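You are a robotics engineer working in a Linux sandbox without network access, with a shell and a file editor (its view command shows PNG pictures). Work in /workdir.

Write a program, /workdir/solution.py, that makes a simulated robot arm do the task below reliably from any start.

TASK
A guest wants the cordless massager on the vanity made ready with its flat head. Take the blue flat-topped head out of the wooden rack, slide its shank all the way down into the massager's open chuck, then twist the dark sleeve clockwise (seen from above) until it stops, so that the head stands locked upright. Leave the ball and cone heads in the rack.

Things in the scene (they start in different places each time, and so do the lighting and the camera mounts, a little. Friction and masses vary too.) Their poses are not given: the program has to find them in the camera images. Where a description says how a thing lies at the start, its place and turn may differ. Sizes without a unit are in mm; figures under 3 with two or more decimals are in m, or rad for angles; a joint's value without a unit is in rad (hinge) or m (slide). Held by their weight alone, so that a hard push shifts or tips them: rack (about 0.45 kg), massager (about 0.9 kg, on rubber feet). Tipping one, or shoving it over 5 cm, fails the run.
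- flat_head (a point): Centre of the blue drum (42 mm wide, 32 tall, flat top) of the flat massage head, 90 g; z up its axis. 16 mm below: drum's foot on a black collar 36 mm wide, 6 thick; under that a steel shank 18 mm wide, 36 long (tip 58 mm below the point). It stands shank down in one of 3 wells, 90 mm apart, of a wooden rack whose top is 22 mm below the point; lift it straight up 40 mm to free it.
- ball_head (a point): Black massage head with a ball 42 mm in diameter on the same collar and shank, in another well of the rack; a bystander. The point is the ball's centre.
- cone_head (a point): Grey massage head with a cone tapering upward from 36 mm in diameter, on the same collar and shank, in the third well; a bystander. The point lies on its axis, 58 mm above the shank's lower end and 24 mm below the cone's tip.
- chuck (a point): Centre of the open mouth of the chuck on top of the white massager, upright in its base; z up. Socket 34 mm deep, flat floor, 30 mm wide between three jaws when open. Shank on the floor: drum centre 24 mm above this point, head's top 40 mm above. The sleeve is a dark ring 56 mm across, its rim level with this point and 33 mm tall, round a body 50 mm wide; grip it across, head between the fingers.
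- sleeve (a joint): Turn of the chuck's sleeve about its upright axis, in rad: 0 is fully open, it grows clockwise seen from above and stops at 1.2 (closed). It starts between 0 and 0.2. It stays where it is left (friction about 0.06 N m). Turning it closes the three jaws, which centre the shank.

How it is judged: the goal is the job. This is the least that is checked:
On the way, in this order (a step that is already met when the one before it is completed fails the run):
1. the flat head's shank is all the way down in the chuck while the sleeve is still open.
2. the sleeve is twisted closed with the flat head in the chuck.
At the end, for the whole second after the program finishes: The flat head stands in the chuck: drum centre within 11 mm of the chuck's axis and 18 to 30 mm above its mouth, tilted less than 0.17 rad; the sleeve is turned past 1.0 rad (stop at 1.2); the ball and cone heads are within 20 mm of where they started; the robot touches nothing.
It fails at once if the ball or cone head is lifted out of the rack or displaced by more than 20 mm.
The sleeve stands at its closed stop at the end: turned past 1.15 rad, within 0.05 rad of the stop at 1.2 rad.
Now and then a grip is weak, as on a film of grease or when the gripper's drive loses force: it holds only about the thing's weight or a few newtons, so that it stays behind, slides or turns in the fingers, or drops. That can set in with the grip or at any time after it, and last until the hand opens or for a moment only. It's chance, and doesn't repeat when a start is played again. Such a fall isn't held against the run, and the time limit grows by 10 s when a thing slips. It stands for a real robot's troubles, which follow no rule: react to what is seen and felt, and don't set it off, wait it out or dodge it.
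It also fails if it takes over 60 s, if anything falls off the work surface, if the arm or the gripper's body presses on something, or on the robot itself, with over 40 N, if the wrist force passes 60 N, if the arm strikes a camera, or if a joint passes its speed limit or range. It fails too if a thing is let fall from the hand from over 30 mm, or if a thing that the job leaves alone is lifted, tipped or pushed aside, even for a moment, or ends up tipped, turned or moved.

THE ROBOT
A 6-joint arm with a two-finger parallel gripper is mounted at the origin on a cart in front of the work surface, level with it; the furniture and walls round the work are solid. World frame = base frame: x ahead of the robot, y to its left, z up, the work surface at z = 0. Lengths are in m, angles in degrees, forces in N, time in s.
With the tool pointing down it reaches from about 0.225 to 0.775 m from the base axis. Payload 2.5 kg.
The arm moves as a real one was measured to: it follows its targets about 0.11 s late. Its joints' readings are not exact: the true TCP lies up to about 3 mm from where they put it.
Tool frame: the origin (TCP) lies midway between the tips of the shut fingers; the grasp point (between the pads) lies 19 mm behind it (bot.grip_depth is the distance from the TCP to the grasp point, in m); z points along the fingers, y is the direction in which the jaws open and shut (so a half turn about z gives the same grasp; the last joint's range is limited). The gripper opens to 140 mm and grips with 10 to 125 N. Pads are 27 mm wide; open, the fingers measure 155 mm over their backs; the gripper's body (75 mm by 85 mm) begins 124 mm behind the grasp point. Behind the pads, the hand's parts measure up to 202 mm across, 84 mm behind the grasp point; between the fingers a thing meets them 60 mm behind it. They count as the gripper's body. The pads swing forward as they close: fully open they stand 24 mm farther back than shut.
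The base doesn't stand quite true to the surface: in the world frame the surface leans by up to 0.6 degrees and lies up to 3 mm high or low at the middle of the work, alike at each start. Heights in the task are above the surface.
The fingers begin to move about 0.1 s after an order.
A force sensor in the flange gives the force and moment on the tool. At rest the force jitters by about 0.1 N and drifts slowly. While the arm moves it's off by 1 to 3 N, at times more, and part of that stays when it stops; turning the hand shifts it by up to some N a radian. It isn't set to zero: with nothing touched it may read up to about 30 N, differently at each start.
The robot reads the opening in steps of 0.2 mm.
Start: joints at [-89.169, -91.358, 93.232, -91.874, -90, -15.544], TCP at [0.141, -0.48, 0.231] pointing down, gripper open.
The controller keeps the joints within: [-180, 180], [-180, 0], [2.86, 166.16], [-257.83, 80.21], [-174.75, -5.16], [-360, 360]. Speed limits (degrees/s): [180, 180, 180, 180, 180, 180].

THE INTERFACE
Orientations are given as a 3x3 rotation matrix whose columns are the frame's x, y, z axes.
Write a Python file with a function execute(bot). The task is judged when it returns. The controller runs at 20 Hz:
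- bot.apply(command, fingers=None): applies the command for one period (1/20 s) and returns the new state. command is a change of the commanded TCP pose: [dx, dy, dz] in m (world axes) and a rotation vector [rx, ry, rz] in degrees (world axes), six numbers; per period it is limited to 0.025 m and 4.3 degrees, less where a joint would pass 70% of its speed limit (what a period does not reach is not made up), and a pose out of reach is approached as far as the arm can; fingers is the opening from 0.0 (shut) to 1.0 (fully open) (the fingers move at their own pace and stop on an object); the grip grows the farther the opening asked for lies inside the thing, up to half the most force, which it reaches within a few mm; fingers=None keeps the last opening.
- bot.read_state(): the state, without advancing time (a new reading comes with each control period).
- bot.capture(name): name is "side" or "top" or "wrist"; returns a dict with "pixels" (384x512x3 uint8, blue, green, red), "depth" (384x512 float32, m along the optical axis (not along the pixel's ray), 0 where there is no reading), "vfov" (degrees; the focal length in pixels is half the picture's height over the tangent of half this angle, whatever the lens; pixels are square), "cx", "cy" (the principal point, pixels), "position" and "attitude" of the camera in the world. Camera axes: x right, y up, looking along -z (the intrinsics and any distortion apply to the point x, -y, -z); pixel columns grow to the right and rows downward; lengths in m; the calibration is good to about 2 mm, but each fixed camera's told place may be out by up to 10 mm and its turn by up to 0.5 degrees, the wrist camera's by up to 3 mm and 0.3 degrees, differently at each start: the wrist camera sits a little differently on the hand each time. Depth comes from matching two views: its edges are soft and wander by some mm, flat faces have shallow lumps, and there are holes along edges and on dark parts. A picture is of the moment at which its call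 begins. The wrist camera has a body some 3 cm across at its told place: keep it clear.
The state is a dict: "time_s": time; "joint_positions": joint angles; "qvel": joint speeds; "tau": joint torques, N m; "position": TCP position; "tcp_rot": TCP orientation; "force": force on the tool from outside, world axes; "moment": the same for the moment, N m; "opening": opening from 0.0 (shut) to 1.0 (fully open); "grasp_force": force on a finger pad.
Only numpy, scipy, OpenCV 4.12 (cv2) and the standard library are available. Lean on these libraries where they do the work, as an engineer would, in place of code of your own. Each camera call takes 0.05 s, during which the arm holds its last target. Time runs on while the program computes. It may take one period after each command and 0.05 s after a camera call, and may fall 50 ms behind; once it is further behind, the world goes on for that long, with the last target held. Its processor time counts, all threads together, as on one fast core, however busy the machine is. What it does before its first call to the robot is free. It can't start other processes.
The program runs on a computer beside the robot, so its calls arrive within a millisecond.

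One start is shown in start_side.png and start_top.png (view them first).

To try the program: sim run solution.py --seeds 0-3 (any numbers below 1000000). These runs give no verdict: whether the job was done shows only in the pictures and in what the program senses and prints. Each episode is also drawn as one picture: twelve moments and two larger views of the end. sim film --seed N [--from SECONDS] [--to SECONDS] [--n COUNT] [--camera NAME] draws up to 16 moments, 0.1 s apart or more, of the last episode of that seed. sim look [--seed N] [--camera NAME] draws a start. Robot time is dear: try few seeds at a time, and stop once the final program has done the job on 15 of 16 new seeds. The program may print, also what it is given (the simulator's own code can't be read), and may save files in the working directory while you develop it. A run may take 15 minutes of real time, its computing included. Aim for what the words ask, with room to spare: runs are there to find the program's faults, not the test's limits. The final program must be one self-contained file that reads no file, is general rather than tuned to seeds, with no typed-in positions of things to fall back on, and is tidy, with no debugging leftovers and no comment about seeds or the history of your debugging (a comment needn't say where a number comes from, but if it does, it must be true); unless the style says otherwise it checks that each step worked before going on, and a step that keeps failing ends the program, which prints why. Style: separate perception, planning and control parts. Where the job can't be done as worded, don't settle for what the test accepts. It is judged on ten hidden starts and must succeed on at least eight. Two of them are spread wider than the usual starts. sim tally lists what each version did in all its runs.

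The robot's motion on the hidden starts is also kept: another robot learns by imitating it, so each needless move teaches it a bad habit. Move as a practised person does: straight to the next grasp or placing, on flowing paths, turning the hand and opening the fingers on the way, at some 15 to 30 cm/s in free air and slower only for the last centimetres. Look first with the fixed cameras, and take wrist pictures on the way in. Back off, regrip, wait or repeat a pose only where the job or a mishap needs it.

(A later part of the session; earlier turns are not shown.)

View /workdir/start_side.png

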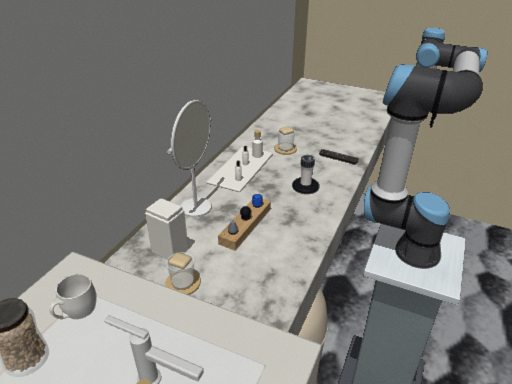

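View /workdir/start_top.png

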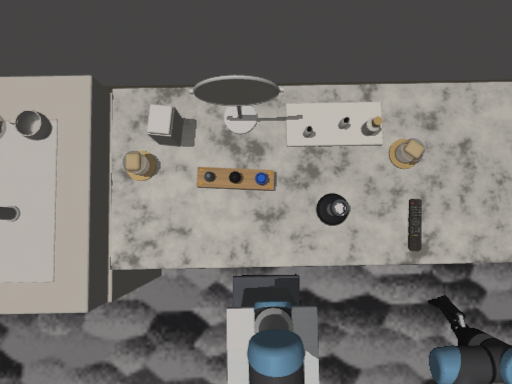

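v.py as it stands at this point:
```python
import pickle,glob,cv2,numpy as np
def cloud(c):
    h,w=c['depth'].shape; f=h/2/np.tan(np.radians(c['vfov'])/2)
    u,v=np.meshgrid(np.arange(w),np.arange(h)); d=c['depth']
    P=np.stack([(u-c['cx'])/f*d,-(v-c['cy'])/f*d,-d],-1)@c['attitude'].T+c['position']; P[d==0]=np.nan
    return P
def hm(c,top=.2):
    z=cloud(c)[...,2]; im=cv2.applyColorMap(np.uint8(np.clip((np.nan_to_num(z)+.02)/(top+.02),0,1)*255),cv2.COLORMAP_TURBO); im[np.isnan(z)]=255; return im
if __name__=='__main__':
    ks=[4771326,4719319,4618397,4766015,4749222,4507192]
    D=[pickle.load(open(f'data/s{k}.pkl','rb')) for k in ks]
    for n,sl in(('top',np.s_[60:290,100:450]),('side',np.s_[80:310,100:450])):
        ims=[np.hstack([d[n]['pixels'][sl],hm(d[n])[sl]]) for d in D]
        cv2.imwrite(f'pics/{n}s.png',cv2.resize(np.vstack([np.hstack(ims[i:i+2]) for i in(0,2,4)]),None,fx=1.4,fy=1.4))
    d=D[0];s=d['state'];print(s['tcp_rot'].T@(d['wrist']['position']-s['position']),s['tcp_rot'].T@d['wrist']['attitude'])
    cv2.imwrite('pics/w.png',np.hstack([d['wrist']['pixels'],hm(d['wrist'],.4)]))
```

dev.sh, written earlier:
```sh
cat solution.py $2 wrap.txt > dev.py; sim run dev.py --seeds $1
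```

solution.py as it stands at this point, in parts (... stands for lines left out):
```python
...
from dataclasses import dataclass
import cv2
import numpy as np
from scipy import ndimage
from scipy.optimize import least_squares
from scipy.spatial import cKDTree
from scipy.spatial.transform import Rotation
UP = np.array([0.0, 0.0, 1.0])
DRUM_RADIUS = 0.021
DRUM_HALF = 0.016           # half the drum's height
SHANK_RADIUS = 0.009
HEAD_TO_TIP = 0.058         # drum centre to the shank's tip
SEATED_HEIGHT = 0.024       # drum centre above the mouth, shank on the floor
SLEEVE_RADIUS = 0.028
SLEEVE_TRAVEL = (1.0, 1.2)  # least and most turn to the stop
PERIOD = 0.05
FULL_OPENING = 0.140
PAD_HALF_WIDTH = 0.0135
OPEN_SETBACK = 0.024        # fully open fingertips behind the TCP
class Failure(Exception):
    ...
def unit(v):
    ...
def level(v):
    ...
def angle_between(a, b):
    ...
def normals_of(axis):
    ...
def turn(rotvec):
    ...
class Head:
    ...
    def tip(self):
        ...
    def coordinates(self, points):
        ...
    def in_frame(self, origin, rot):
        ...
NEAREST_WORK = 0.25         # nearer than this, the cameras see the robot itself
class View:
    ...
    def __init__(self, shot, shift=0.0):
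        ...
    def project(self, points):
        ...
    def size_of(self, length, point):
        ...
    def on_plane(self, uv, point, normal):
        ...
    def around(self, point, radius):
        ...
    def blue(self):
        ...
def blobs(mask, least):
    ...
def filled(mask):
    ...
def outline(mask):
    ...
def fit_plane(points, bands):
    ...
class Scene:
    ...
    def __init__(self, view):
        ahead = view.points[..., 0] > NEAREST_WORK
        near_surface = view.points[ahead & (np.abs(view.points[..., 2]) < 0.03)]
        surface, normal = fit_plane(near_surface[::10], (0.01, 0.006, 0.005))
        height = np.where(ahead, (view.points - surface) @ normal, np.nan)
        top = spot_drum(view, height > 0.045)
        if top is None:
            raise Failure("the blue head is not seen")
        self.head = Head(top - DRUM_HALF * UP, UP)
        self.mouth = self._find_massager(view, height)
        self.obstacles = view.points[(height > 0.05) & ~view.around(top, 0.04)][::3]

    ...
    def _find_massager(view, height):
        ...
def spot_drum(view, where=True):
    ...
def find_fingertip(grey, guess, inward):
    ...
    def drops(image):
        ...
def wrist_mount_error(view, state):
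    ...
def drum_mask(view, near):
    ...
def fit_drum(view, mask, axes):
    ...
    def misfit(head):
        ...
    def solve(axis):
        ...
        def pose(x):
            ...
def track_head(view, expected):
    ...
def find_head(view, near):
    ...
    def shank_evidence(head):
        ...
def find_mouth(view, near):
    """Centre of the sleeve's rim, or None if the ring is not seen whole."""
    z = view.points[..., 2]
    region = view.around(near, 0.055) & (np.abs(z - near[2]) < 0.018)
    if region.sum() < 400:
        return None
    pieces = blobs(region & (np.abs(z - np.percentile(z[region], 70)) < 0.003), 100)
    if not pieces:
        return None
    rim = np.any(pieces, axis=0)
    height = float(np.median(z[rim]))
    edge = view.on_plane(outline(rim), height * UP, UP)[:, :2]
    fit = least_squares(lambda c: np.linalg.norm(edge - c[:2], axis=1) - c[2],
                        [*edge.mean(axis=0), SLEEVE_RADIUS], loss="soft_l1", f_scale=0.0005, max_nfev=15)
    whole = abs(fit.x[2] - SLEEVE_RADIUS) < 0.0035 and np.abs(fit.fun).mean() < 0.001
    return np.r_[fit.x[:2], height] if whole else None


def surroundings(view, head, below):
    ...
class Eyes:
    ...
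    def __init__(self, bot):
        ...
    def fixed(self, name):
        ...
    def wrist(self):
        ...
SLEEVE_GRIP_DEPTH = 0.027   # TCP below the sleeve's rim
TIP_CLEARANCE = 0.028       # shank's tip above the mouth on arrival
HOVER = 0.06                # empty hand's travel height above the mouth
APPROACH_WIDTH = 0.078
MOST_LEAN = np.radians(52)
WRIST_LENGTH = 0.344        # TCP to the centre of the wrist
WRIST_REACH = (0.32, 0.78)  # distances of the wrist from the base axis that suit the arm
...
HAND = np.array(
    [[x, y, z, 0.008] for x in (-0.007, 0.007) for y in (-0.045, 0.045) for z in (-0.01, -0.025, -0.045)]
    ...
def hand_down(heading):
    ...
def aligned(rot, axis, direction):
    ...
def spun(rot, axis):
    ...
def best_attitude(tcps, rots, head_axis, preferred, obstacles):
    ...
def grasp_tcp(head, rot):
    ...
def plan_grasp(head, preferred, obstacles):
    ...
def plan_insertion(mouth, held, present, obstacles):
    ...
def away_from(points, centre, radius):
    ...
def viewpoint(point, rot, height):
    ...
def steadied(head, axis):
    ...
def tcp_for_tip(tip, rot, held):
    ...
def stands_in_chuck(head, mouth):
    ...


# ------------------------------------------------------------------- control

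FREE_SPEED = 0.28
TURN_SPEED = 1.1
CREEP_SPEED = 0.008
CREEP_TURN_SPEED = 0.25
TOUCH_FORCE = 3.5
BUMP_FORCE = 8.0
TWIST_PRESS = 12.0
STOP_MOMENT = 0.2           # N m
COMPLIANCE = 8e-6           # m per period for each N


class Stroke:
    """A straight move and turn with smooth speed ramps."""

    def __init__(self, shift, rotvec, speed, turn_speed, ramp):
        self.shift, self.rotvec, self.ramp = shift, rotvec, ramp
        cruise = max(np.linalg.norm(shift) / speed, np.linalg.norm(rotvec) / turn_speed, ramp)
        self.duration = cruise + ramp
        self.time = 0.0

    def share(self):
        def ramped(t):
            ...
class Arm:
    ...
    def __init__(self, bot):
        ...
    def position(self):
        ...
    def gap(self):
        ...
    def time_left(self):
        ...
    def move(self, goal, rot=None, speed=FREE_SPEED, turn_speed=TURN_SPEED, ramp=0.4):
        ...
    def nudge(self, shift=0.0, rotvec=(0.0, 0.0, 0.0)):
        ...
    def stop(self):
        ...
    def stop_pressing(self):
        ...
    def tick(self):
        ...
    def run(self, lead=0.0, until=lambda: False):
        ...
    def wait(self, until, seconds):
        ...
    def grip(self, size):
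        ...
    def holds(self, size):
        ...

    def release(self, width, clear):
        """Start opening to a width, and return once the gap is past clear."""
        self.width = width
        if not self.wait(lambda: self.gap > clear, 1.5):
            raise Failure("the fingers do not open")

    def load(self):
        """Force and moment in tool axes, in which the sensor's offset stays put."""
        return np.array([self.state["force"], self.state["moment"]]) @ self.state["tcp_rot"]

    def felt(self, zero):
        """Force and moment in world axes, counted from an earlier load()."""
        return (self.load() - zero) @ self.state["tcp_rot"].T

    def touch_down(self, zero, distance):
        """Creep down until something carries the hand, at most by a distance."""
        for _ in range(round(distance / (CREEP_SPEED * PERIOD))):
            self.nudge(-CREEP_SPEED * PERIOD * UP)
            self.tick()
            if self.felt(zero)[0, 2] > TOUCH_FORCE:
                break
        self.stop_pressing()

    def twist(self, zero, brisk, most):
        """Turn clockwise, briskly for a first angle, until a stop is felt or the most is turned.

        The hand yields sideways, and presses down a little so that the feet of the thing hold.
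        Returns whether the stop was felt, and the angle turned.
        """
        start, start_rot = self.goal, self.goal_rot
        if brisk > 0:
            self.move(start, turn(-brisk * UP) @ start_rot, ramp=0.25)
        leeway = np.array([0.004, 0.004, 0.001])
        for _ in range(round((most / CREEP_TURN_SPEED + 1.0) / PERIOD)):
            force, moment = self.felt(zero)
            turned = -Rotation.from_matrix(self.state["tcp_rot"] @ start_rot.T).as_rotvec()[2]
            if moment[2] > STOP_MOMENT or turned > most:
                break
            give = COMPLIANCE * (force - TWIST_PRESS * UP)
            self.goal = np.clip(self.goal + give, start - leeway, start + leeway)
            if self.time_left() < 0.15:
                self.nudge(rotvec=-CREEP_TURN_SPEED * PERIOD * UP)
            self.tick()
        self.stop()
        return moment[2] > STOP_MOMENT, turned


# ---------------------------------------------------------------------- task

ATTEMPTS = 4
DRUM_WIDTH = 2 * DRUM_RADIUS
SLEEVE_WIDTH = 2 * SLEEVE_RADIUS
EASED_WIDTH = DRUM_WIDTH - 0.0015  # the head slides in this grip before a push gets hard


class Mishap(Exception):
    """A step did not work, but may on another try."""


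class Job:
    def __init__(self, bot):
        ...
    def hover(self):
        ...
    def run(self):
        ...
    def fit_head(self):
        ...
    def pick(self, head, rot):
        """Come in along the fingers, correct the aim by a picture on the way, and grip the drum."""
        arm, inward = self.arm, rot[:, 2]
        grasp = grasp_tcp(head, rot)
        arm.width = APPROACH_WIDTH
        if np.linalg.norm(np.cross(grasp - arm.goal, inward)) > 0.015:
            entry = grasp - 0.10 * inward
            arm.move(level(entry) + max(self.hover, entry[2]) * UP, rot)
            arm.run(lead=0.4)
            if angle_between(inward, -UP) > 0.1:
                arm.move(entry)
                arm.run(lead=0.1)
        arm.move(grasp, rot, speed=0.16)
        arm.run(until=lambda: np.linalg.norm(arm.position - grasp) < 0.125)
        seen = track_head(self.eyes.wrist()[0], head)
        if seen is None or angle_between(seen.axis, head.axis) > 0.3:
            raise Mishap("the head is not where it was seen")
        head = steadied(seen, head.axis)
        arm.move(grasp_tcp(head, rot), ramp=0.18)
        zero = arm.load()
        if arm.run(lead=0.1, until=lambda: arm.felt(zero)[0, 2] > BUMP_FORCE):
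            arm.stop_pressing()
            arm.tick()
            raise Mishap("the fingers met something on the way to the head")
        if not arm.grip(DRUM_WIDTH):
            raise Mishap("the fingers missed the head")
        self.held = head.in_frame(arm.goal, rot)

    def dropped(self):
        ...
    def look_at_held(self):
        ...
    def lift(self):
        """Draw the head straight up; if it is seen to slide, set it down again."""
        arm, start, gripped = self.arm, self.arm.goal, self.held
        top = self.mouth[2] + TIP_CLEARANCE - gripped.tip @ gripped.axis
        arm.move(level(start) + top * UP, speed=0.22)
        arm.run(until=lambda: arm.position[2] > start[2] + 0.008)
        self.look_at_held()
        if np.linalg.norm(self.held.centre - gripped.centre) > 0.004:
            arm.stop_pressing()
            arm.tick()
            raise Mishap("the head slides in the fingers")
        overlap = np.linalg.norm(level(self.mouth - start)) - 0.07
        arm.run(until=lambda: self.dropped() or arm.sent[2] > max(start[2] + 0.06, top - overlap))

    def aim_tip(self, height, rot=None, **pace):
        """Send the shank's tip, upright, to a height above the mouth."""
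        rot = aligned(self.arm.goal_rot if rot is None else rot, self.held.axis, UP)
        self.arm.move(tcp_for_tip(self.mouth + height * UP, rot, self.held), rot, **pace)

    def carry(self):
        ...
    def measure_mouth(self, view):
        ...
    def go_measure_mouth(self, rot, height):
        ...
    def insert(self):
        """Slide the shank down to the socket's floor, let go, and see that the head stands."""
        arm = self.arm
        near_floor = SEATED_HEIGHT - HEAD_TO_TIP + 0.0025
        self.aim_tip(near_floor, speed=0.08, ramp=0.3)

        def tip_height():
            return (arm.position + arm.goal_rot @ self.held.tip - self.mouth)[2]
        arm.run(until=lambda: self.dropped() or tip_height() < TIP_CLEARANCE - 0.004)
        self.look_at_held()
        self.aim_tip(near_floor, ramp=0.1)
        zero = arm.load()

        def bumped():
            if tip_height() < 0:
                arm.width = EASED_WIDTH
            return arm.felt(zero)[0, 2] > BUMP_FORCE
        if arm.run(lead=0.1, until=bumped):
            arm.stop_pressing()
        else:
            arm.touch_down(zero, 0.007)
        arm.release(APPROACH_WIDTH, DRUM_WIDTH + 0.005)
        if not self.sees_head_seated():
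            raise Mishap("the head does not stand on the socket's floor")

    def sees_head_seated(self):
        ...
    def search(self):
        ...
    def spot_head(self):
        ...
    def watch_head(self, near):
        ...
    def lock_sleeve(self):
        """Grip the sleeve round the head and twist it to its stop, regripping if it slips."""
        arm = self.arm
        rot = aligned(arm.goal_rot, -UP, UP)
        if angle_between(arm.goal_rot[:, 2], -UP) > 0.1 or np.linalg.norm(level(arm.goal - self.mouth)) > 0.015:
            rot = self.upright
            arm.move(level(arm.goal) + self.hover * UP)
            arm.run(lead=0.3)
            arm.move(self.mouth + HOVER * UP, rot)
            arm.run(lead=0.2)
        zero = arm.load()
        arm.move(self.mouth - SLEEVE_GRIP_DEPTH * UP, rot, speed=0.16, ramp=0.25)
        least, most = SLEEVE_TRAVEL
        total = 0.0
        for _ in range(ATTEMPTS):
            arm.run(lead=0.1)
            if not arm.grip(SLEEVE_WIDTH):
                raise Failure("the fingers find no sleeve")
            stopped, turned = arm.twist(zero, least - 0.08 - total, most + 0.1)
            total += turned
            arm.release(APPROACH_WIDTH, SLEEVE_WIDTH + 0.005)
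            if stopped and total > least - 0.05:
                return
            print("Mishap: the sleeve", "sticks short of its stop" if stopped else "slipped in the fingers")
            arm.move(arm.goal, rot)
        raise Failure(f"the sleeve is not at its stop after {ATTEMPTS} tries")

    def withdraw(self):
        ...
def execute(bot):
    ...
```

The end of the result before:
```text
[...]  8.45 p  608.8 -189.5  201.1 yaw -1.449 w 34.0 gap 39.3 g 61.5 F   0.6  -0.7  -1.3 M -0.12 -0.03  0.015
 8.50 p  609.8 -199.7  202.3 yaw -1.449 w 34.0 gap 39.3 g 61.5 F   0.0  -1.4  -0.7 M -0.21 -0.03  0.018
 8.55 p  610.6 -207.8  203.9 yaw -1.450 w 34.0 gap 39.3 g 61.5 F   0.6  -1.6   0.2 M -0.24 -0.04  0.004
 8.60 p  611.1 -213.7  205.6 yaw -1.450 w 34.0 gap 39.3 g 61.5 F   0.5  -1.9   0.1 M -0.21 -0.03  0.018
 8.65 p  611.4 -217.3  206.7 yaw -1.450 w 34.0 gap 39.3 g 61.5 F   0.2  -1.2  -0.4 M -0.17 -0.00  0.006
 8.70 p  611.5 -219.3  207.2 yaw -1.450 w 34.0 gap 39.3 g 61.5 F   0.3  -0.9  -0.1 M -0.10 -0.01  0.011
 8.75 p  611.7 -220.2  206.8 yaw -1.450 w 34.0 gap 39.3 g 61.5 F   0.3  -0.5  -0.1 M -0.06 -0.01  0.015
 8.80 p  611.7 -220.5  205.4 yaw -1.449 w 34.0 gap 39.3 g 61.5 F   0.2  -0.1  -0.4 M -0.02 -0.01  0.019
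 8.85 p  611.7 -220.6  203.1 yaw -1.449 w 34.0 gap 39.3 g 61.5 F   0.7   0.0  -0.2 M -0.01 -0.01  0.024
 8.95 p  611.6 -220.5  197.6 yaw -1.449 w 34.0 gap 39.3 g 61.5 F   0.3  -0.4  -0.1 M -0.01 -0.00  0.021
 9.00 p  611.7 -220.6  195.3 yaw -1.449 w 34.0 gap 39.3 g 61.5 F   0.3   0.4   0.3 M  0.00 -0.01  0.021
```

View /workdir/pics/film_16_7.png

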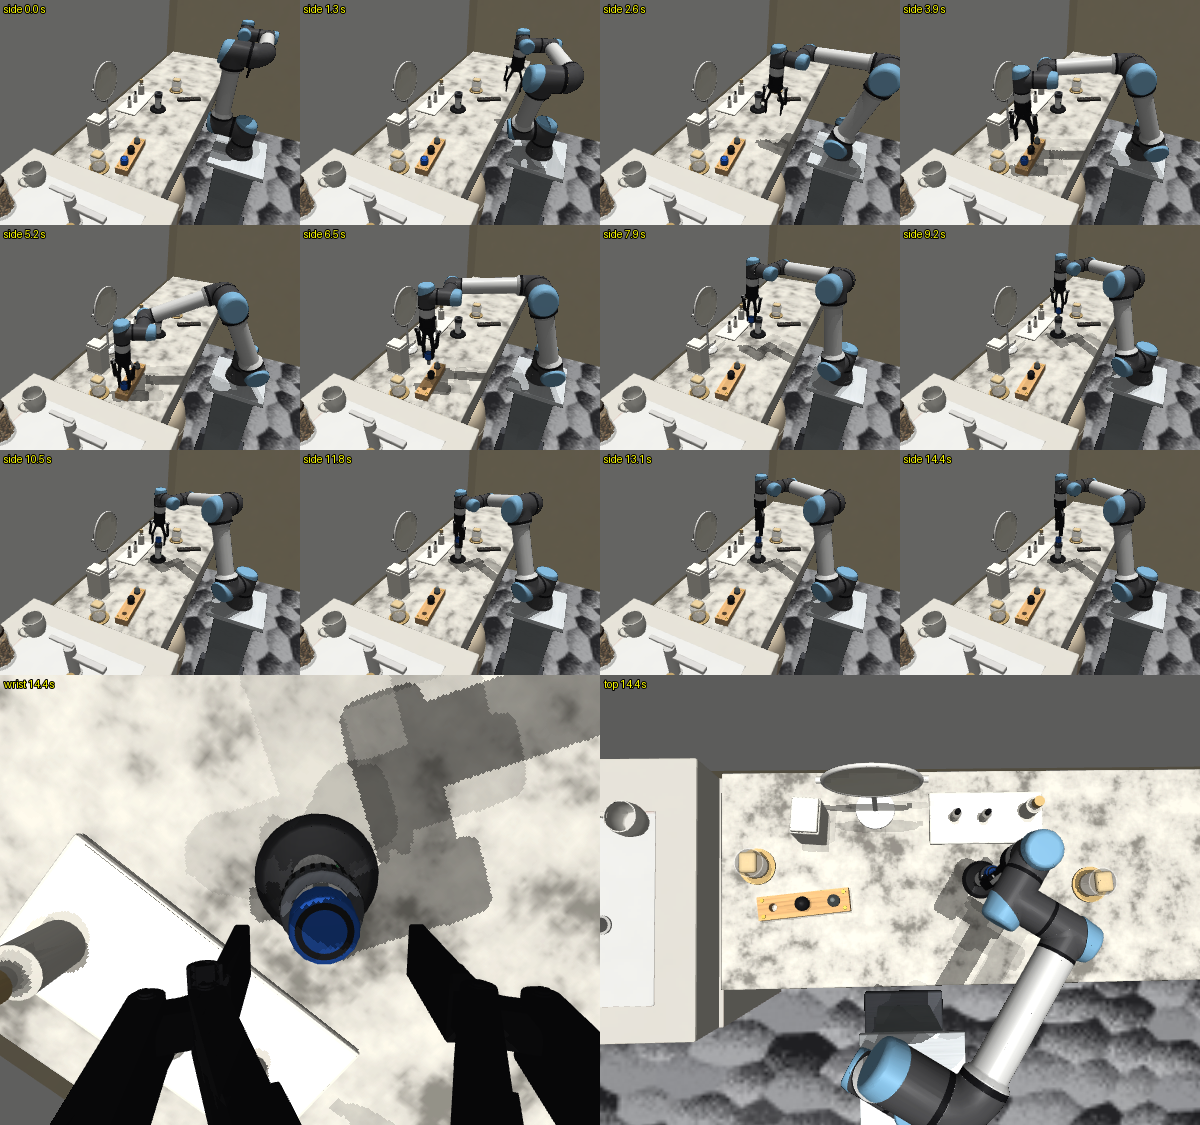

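```bash
cd /workdir; cat > ed.py <<'E'
s=open('solution.py').read()
def rep(a,b,new):
    global s
    i=s.index(a);j=s.index(b,i) if b else len(s);s=s[:i]+new+s[j:]
def sub(a,b):
    global s
    assert s.count(a)==1,(a,s.count(a));s=s.replace(a,b)
exec(open(0).read())
open('solution.py','w').write(s)
E
python3 ed.py <<'E'
rep("    def twist(","# ------",'''    def twist(self, zero, brisk, most):
        """Turn clockwise, briskly for a first angle, until a stop is felt or the grip slips.

        The hand first yields sideways, and presses down a little so that the thing's feet hold.
        A grip slips if it cannot pass on that push, or if the most is turned without a stop.
        Returns whether the stop was felt, and the angle turned.
        """
        start, start_rot = self.goal, self.goal_rot
        if brisk > 0:
            self.move(start, turn(-brisk * UP) @ start_rot, ramp=0.25)
        leeway = np.array([0.003, 0.003, 0.001])
        history = [(0.0, RUNNING_MOMENT, TWIST_PRESS)] * 8
        for _ in range(round((most / CREEP_TURN_SPEED + 1.0) / PERIOD)):
            force, moment = self.felt(zero)
            turned = -Rotation.from_matrix(self.state["tcp_rot"] @ start_rot.T).as_rotvec()[2]
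            history.append((turned, moment[2], force[2]))
            angles, moments, pushes = np.transpose(history[-8:])
            rise = moments[-2:].min() - np.median(moments[:5])
            stopped = rise > STOP_RISE + MOMENT_DRIFT * (turned - angles[2])
            if stopped or turned > most or pushes[-4:].max() < TWIST_PRESS / 3:
                break
            give = COMPLIANCE * (force - TWIST_PRESS * UP) * (1.0 if turned < 0.2 else UP / 2)
            self.goal = np.clip(self.goal + give, start - leeway, start + leeway)
            if self.time_left() < 0.15:
                self.nudge(rotvec=-CREEP_TURN_SPEED * PERIOD * UP)
            self.tick()
        self.stop()
        return stopped, turned


''')
rep("STOP_MOMENT =","\n\nclass Stroke",'''RUNNING_MOMENT = 0.09       # N m to turn the free sleeve, on the high side
STOP_RISE = 0.10            # N m of sudden rise that marks the stop
MOMENT_DRIFT = 0.35         # N m per rad by which turning the hand may shift the reading
COMPLIANCE = 1.5e-5         # m per period for each N
''')
sub("CREEP_TURN_SPEED = 0.25","CREEP_TURN_SPEED = 0.28")
sub('''        zero = arm.load()
        arm.move(self.mouth - SLEEVE''','''        arm.move(self.mouth - SLEEVE''')
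sub('''            if not arm.grip(SLEEVE_WIDTH)''','''            zero = arm.load()
            if not arm.grip(SLEEVE_WIDTH)''')
sub('''            arm.move(arm.goal, rot)
''','''            if angle_between(arm.goal_rot[:, 0], rot[:, 0]) > least:
                arm.move(arm.goal, rot)
''')
E
sed -i "s/for _n in ('find_head','plan_grasp')/for _n in ('find_head',)/; s/print('   held'.*;return v/(abs(s.held.centre+[0,0,.0155]).max()>.0015) and print('   held',(s.held.centre*1e3).round(1),s.held.axis.round(2));return v/; s/-M\[-2:,5\]/-M[-5:,5].round(2)/" wrap.txt
sh dev.sh 6-21 | grep -v drawn
```

```text
seed 6: ran (13.85 s)
  peaks (forces smoothed over 0.04 s; joint_speed as a share of its limit): {'wrist_N': 14.24, 'joint_speed': 0.35}
  printed:
       seat [ 0.2 -0.1 24.6] 0.019
       twist True 1.198 Mz med 0.366 max-before 0.461 last [0.44 0.46 0.46 0.76 0.75] Fxy max 15.2
       seat [-0.8 -0.5 24.6] 0.022
    Done: the flat head stands locked in the chuck.
    log 4567448 t 12.55
seed 7: ran (14.9 s)
  peaks (forces smoothed over 0.04 s; joint_speed as a share of its limit): {'wrist_N': 12.15, 'joint_speed': 0.35}
  printed:
       held [-0.1  0.1 -9.9] [ 0.  0. -1.]
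       held [-0.1  0.2 -9.9] [ 0.  0. -1.]
       seat [ 0.6  0.2 25.1] 0.013
       twist True 1.1 Mz med 0.152 max-before 0.210 last [0.19 0.2  0.2  0.5  0.47] Fxy max 10.2
       seat [-0.4 -0.2 25. ] 0.026
    Done: the flat head stands locked in the chuck.
    log 4722377 t 13.6
seed 8: ran (13.8 s)
  peaks (forces smoothed over 0.04 s; joint_speed as a share of its limit): {'wrist_N': 13.49, 'joint_speed': 0.35}
  printed:
       seat [ 0.3 -0.3 25. ] 0.02
       twist True 1.198 Mz med 0.182 max-before 0.216 last [0.21 0.2  0.21 0.49 0.45] Fxy max 12.4
       seat [ 0.  -0.4 24.7] 0.01
    Done: the flat head stands locked in the chuck.
    log 4494862 t 12.5
seed 9: ran (12.6 s)
  peaks (forces smoothed over 0.04 s; joint_speed as a share of its limit): {'wrist_N': 13.52, 'joint_speed': 0.35}
  printed:
       seat [ 0.1 -0.1 23.7] 0.015
       twist True 1.072 Mz med -0.020 max-before 0.069 last [-0.11 -0.12 -0.11  0.1   0.1 ] Fxy max 11.1
       seat [-0.2 -0.2 24. ] 0.015
    Done: the flat head stands locked in the chuck.
    log 4508521 t 11.3
seed 10: ran (13.0 s)
  peaks (forces smoothed over 0.04 s; joint_speed as a share of its limit): {'wrist_N': 12.3, 'joint_speed': 0.35}
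  printed:
       seat [ 0.1 -0.  24.6] 0.011
       twist True 1.156 Mz med 0.399 max-before 0.599 last [0.59 0.6  0.6  0.82 0.86] Fxy max 21.0
       seat [-0.5 -0.5 24.5] 0.013
    Done: the flat head stands locked in the chuck.
    log 4636540 t 11.7
seed 11: ran (13.05 s)
  peaks (forces smoothed over 0.04 s; joint_speed as a share of its limit): {'wrist_N': 11.98, 'joint_speed': 0.35}
  printed:
       held [ -0.    0.2 -11.8] [ 0.  0. -1.]
       held [  0.    0.2 -11.6] [ 0.  0. -1.]
       seat [ 0.3 -0.2 24.8] 0.019
       twist True 1.114 Mz med 0.005 max-before 0.075 last [-0.02 -0.02 -0.03  0.27  0.25] Fxy max 13.7
       seat [-0.5 -0.7 24.7] 0.016
    Done: the flat head stands locked in the chuck.
    log 4493531 t 11.75
seed 12: ran (11.9 s)
  peaks (forces smoothed over 0.04 s; joint_speed as a share of its limit): {'wrist_N': 16.64, 'joint_speed': 0.35}
  printed:
       seat [ 0.1  0.1 24.7] 0.011
       twist True 1.044 Mz med 0.052 max-before 0.106 last [-0.08 -0.09 -0.05  0.25  0.19] Fxy max 17.3
       seat [-0.7 -0.8 24.6] 0.016
    Done: the flat head stands locked in the chuck.
    log 4532162 t 10.6
seed 13: ran (12.8 s)
  peaks (forces smoothed over 0.04 s; joint_speed as a share of its limit): {'wrist_N': 12.81, 'joint_speed': 0.35}
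  printed:
       seat [ 0.1 -0.1 24.3] 0.032
       twist True 1.03 Mz med 0.407 max-before 0.652 last [0.64 0.65 0.64 1.01 0.95] Fxy max 24.7
       seat [-0.5 -0.5 24.1] 0.024
    Done: the flat head stands locked in the chuck.
    log 4743566 t 11.5
seed 14: ran (12.85 s)
  peaks (forces smoothed over 0.04 s; joint_speed as a share of its limit): {'wrist_N': 13.82, 'joint_speed': 0.35}
  printed:
       seat [-0.3 -0.1 24.3] 0.014
       twist True 1.114 Mz med 0.197 max-before 0.236 last [0.21 0.21 0.22 0.66 0.57] Fxy max 11.0
       seat [-0.5 -0.4 24.3] 0.012
    Done: the flat head stands locked in the chuck.
    log 4497773 t 11.55
seed 15: stopped at 5.23 s: the force at the wrist passed 60 N (5.23 s)
  peaks (forces smoothed over 0.04 s; joint_speed as a share of its limit): {'wrist_N': 62.24, 'joint_speed': 0.26}
  printed:
       held [-0.3  0.5 -7.6] [ 0.  0. -1.]
    Mishap: the head slides in the fingers
seed 16: ran (13.6 s)
  peaks (forces smoothed over 0.04 s; joint_speed as a share of its limit): {'wrist_N': 12.0, 'joint_speed': 0.35}
  printed:
       seat [ 0.2 -0.5 24.6] 0.04
       twist True 1.156 Mz med 0.085 max-before 0.121 last [0.1  0.09 0.09 0.36 0.44] Fxy max 10.2
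       seat [ 0.1 -0.2 24.7] 0.025
    Done: the flat head stands locked in the chuck.
    log 4452595 t 12.3
seed 17: ran (14.85 s)
  peaks (forces smoothed over 0.04 s; joint_speed as a share of its limit): {'wrist_N': 12.13, 'joint_speed': 0.35}
  printed:
       seat [ 0.5  0.1 24.3] 0.022
       twist True 1.128 Mz med -0.225 max-before 0.080 last [-0.32 -0.31 -0.32  0.03  0.01] Fxy max 13.4
       seat [-0.  -0.1 24.4] 0.019
    Done: the flat head stands locked in the chuck.
    log 4689714 t 13.55
seed 18: ran (8.9 s)
  peaks (forces smoothed over 0.04 s; joint_speed as a share of its limit): {'wrist_N': 7.22, 'joint_speed': 0.3}
  printed:
    Stopped: the wrist camera cannot make out the chuck
    log 4463169 t 7.6
seed 19: ran (13.75 s)
  peaks (forces smoothed over 0.04 s; joint_speed as a share of its limit): {'wrist_N': 14.93, 'joint_speed': 0.35}
  printed:
       seat [ 0.2 -0.  24.5] 0.017
       twist True 1.212 Mz med -0.058 max-before 0.090 last [-0.12 -0.12 -0.12  0.22  0.19] Fxy max 12.2
       seat [-0.4 -0.5 24.2] 0.005
    Done: the flat head stands locked in the chuck.
    log 4577331 t 12.45
seed 20: ran (13.15 s)
  peaks (forces smoothed over 0.04 s; joint_speed as a share of its limit): {'wrist_N': 19.18, 'joint_speed': 0.35}
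  printed:
       seat [ 0.2 -0.2 24.8] 0.009
       twist True 1.1 Mz med -0.091 max-before 0.089 last [-0.2  -0.2  -0.2   0.05  0.06] Fxy max 14.9
       seat [-0.1 -0.6 24.7] 0.01
    Done: the flat head stands locked in the chuck.
    log 4808602 t 11.85
seed 21: ran (13.15 s)
  peaks (forces smoothed over 0.04 s; joint_speed as a share of its limit): {'wrist_N': 13.05, 'joint_speed': 0.35}
  printed:
       seat [ 0.  -0.1 24.5] 0.011
       twist True 1.086 Mz med 0.057 max-before 0.120 last [-0.01 -0.01 -0.01  0.3   0.25] Fxy max 13.5
       seat [-0.7 -0.4 24.3] 0.01
    Done: the flat head stands locked in the chuck.
    log 4732302 t 11.85
16 run
```

```bash
cd /workdir; sim film --seed 15 --from 4.1 --to 5.3 --n 12 --camera wrist; cat > o2.py <<'E'
import pickle,glob
from solution import *
from v import hm
np.set_printoptions(precision=3,suppress=True,linewidth=150)
log,pics=pickle.load(open('data/r4463169.pkl','rb'))
s=Scene(View(pics[1]));print(s.mouth,s.head)
cv2.imwrite('pics/w.png',np.vstack([np.hstack([pics[i]['pixels'],hm(pics[i],.25)]) for i in(1,4,5)]))
for i in(4,5):
    v=View(pics[i]);z=v.points[...,2];m=v.around(s.mouth,.055)&(z<.16)&(z>.1);print(np.percentile(z[m],[30,70,90]),v.points[m].mean(0))
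for k in (4743566,4636540,4532162,4567448,4689714,4722377):
  log,pics=pickle.load(open(f'data/r{k}.pkl','rb'))
  a=[s for s,c,f in log if abs(f*140-60)<.1][0];b=log[-1][0]
  print(a['force'],b['force'],a['force']@a['tcp_rot'],b['force']@b['tcp_rot'],b['moment'][2]-a['moment'][2])
E
python3 o2.py; ls -t data|head -20|wc -l
```

View /workdir/pics/w.png

```text
picture: /workdir/pics/part_0_15.png
[ 0.613 -0.111  0.118] Head(centre=array([0.44 , 0.234, 0.051]), axis=array([0., 0., 1.]))
[0.11  0.142 0.143] [ 0.607 -0.115  0.128]
[0.11  0.142 0.143] [ 0.606 -0.114  0.128]
[-2.172 21.49   6.385] [ 1.161 25.116  6.655] [-21.602   0.148  -6.375] [-15.24   19.993  -6.669] 0.5898643487026949
[ 3.272 16.481  8.231] [ 6.145 18.746 10.313] [-16.548  -2.931  -8.225] [-12.431  15.313 -10.32 ] 0.5469392129886178
[ 3.473 13.128 -3.183] [ 4.537 14.24  -1.863] [-12.459  -5.401   3.185] [-12.203   8.629   1.86 ] -0.20171845588584714
[-5.156 11.771  0.457] [-1.089  6.817  2.422] [-12.737   1.705  -0.45 ] [-3.093  6.171 -2.426] 0.3660053887058875
[13.181  1.506 -5.747] [15.835  0.463 -2.564] [ -1.148 -13.22    5.74 ] [-14.525  -6.318   2.577] -0.39897684572028247
[ 2.96  -9.517  0.011] [  1.999 -13.421   1.104] [ 9.806 -1.783 -0.018] [  5.466 -12.421  -1.094] 0.1327486887249758
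20
```

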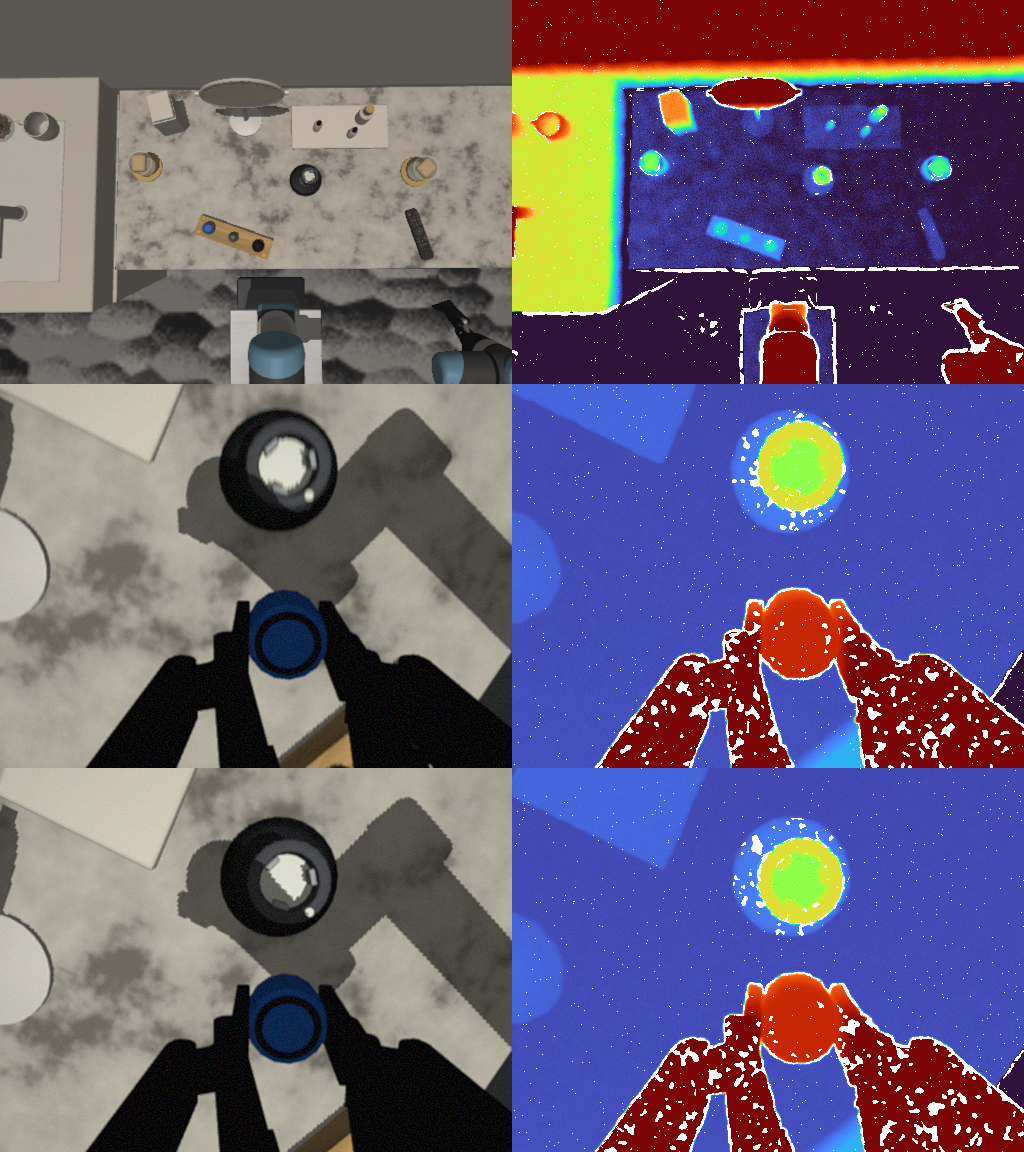

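View /workdir/pics/part_0_15.png

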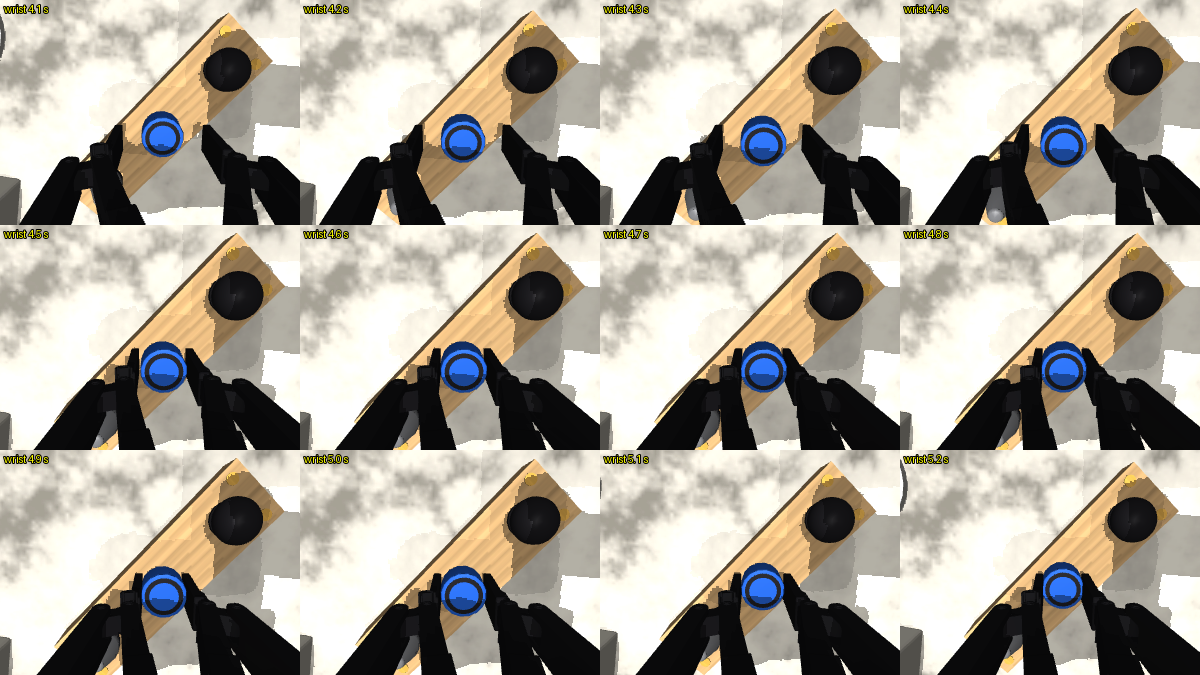

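```bash
cd /workdir; python3 ed.py <<'E'
sub('''        top = spot_drum(view, height > 0.045)
''','''        view.points[..., 2] = height  # the surface is a better datum than the camera's told pose
        top = spot_drum(view, height > 0.045)
''')
sub("np.abs(view.points[..., 2]) < 0.03)]","np.abs(view.points[..., 2]) < 0.04)]")
sub("(np.abs(z - near[2]) < 0.018)","(z > near[2] - 0.016) & (z < near[2] + 0.025)")
rep("    def load(self)","    def touch_down",'''    def load(self):
        """Force and moment on the hand, with the sensor's offset."""
        return np.array([self.state["force"], self.state["moment"]])

    def push_since(self, zero):
        """Upward force on the hand, counted from an earlier load()."""
        return (self.load() - zero)[0, 2]

''')
s=s.replace("felt(zero)[0, 2]","push_since(zero)")
sub("self.felt(zero)","self.load() - zero")
sub("rise > STOP_RISE + MOMENT_DRIFT * (turned - angles[2])","rise > max(STOP_RISE, MOMENT_DRIFT * (turned - angles[2]))")
sub("STOP_RISE = 0.10 ","STOP_RISE = 0.13 ")
sub("MOMENT_DRIFT = 0.35 ","MOMENT_DRIFT = 1.0  ")
rep("            arm.stop_pressing()\n            arm.tick()\n            raise Mishap(\"the head slides","        overlap =",'''            self.put_back((start + arm.goal_rot @ gripped.centre)[2])
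            raise Mishap("the head slides in the fingers")
''')
sub("    def aim_tip(",'''    def put_back(self, rest_height):
        """Stop lifting, and lower the head to just above where it rested."""
        arm = self.arm
        arm.stop()
        arm.wait(lambda: self.dropped() or arm.goal[2] - arm.position[2] < 0.001, 0.4)
        self.look_at_held()
        excess = (arm.goal + arm.goal_rot @ self.held.centre)[2] - rest_height - 0.005
        if excess > 0:
            arm.width, zero = EASED_WIDTH, arm.load()
            arm.move(arm.goal - excess * UP, speed=0.04, ramp=0.2)
            arm.run(until=lambda: arm.push_since(zero) > BUMP_FORCE)

    def aim_tip(''')
E
cat > f_drop.txt <<'E'

_carry=Job.carry;_once=[]
def _c(s):
    if not _once:
        _once.append(1);t0=s.arm.state['time_s'];tick=s.arm.tick;h=s.arm.holds
        def t():
            if s.arm.state['time_s']>t0+.55 and len(_once)==1:
                s.arm.width=.046
                if s.arm.gap>.043: s.arm.width=.034;_once.append(1)
            tick()
        s.arm.tick=t
    _carry(s)
Job.carry=_c
E
sh dev.sh 18 | grep -v drawn;sh dev.sh 1-2 f_drop.txt
```

```text
seed 18: ran (13.35 s)
  peaks (forces smoothed over 0.04 s; joint_speed as a share of its limit): {'wrist_N': 13.13, 'joint_speed': 0.35}
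  printed:
       seat [ 0.5  0.1 24.6] 0.016
       twist True 1.1 Mz med -0.021 max-before 0.147 last [-0.11 -0.09 -0.11  0.21  0.17] Fxy max 27.1
       seat [-0.5 -1.  24.4] 0.009
    Done: the flat head stands locked in the chuck.
    log 4463169 t 12.05
1 run
seed 1: ran (14.95 s)
  peaks (forces smoothed over 0.04 s; joint_speed as a share of its limit): {'wrist_N': 5.52, 'joint_speed': 0.28}
  printed:
    Mishap: the head slipped out of the fingers
       find_head None 3ms
       find_head None 4ms
       find_head None 0ms
       find_head None 4ms
       find_head None 0ms
    Stopped: the head is lost, or does not come to rest
    log 4719319 t 13.65
seed 2: ran (10.76 s, 0.06 s of it while the program computed)
  peaks (forces smoothed over 0.04 s; joint_speed as a share of its limit): {'wrist_N': 5.59, 'joint_speed': 0.28}
  printed:
    Mishap: the head slipped out of the fingers
       find_head None 3ms
       find_head Head(centre=array([ 0.5796, -0.0374,  0.0245]), axis=array([-0.0799, -0.9626,  0.2589])) 43ms
       find_head Head(centre=array([ 0.5797, -0.0374,  0.0245]), axis=array([-0.0904, -0.9573,  0.2746])) 35ms
       seat [  19.2  105.  -115.4] 1.293
    Stopped: no reachable pose leaves room for the hand
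    log 4618397 t 9.4
seed 1 drawn, picture: /workdir/pics/film_35_1.png
seed 2 drawn, picture: /workdir/pics/film_35_2.png
2 run
```

View /workdir/pics/film_35_1.png

View /workdir/pics/film_35_2.png

```bash
cd /workdir; cat > o3.py <<'E'
import pickle,sys
from solution import *
np.set_printoptions(precision=3,suppress=True,linewidth=150)
log,pics=pickle.load(open(f'data/r{sys.argv[1]}.pkl','rb'))
pics=pics[3:19]
for p in pics: print(p['state']['time_s'],p['name'],p['state']['position'],spot_drum(View(p)))
im=[p['pixels'] for p in pics];im+=[im[0]*0]*(-len(im)%4)
cv2.imwrite('pics/w.png',cv2.resize(np.vstack([np.hstack(im[i:i+4]) for i in range(0,len(im),4)]),None,fx=.75,fy=.75))
E
python3 o3.py 4719319
```

View /workdir/pics/w.png

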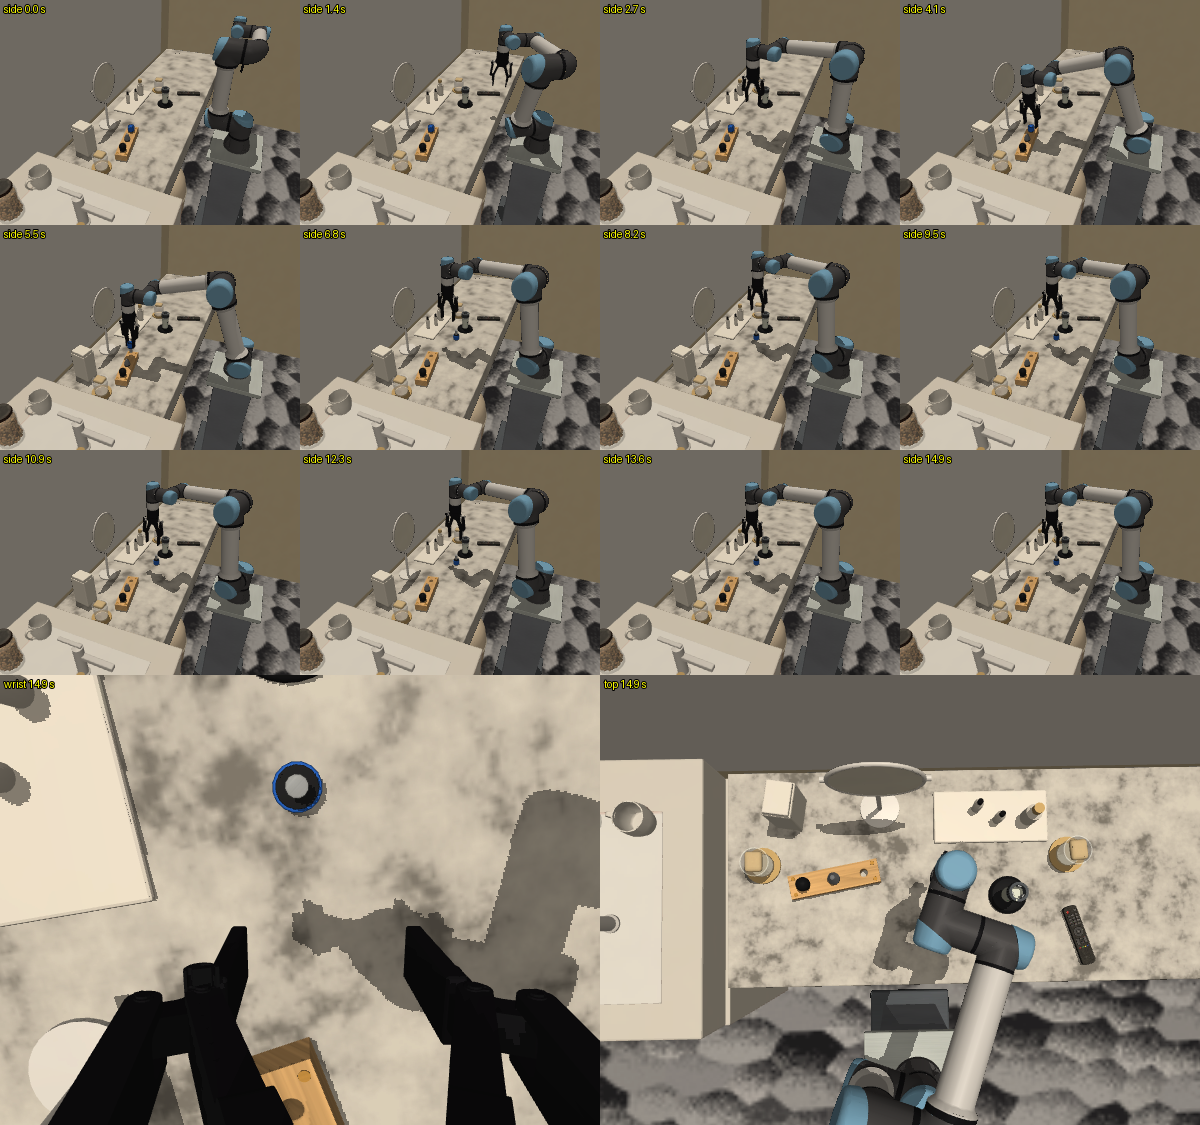

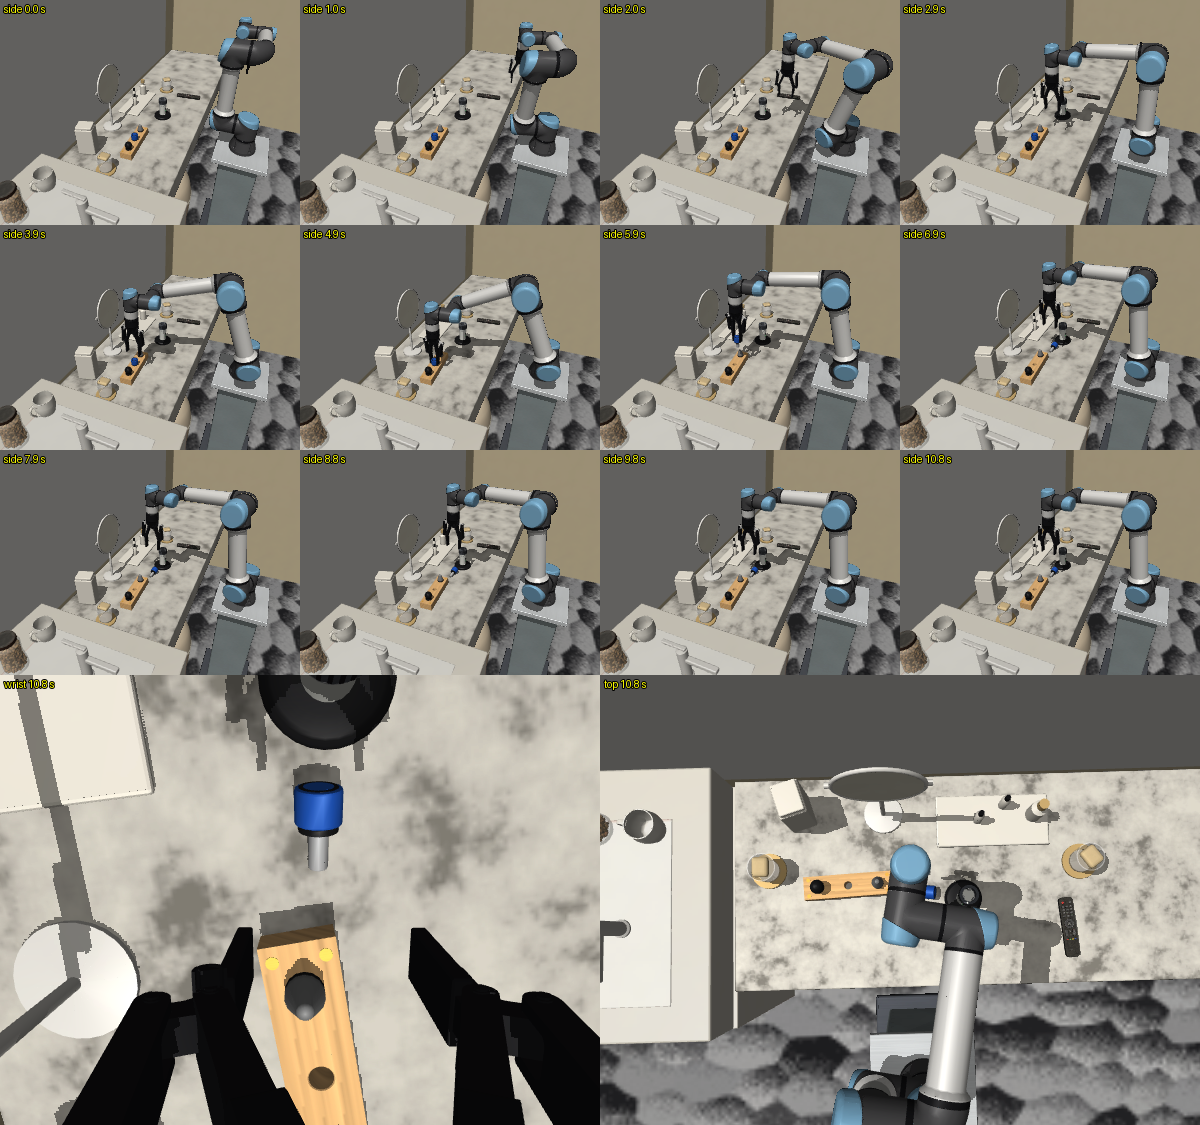

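```text
5.15 wrist [0.63  0.15  0.057] [0.633 0.137 0.088]
6.3 wrist [ 0.6   -0.014  0.207] [ 0.603 -0.015  0.085]
6.65 wrist [ 0.594 -0.042  0.207] [ 0.586 -0.124  0.038]
7.35 wrist [ 0.594 -0.042  0.207] None
7.4 top [ 0.594 -0.042  0.207] None
7.45 side [ 0.594 -0.042  0.207] [ 0.561 -0.13   0.019]
8.55 wrist [ 0.561 -0.207  0.216] [ 0.576 -0.159  0.032]
8.6 wrist [ 0.561 -0.208  0.216] [ 0.576 -0.159  0.03 ]
9.5 wrist [ 0.585 -0.092  0.199] None
9.55 wrist [ 0.585 -0.091  0.199] None
9.6 top [ 0.585 -0.09   0.199] None
9.65 side [ 0.585 -0.09   0.199] [ 0.562 -0.131  0.018]
10.5 wrist [ 0.573 -0.062  0.199] None
10.55 wrist [ 0.573 -0.062  0.199] [ 0.585 -0.147  0.034]
11.6 wrist [ 0.57  -0.217  0.219] [ 0.577 -0.16   0.031]
11.65 wrist [ 0.57  -0.218  0.219] [ 0.577 -0.16   0.031]
```

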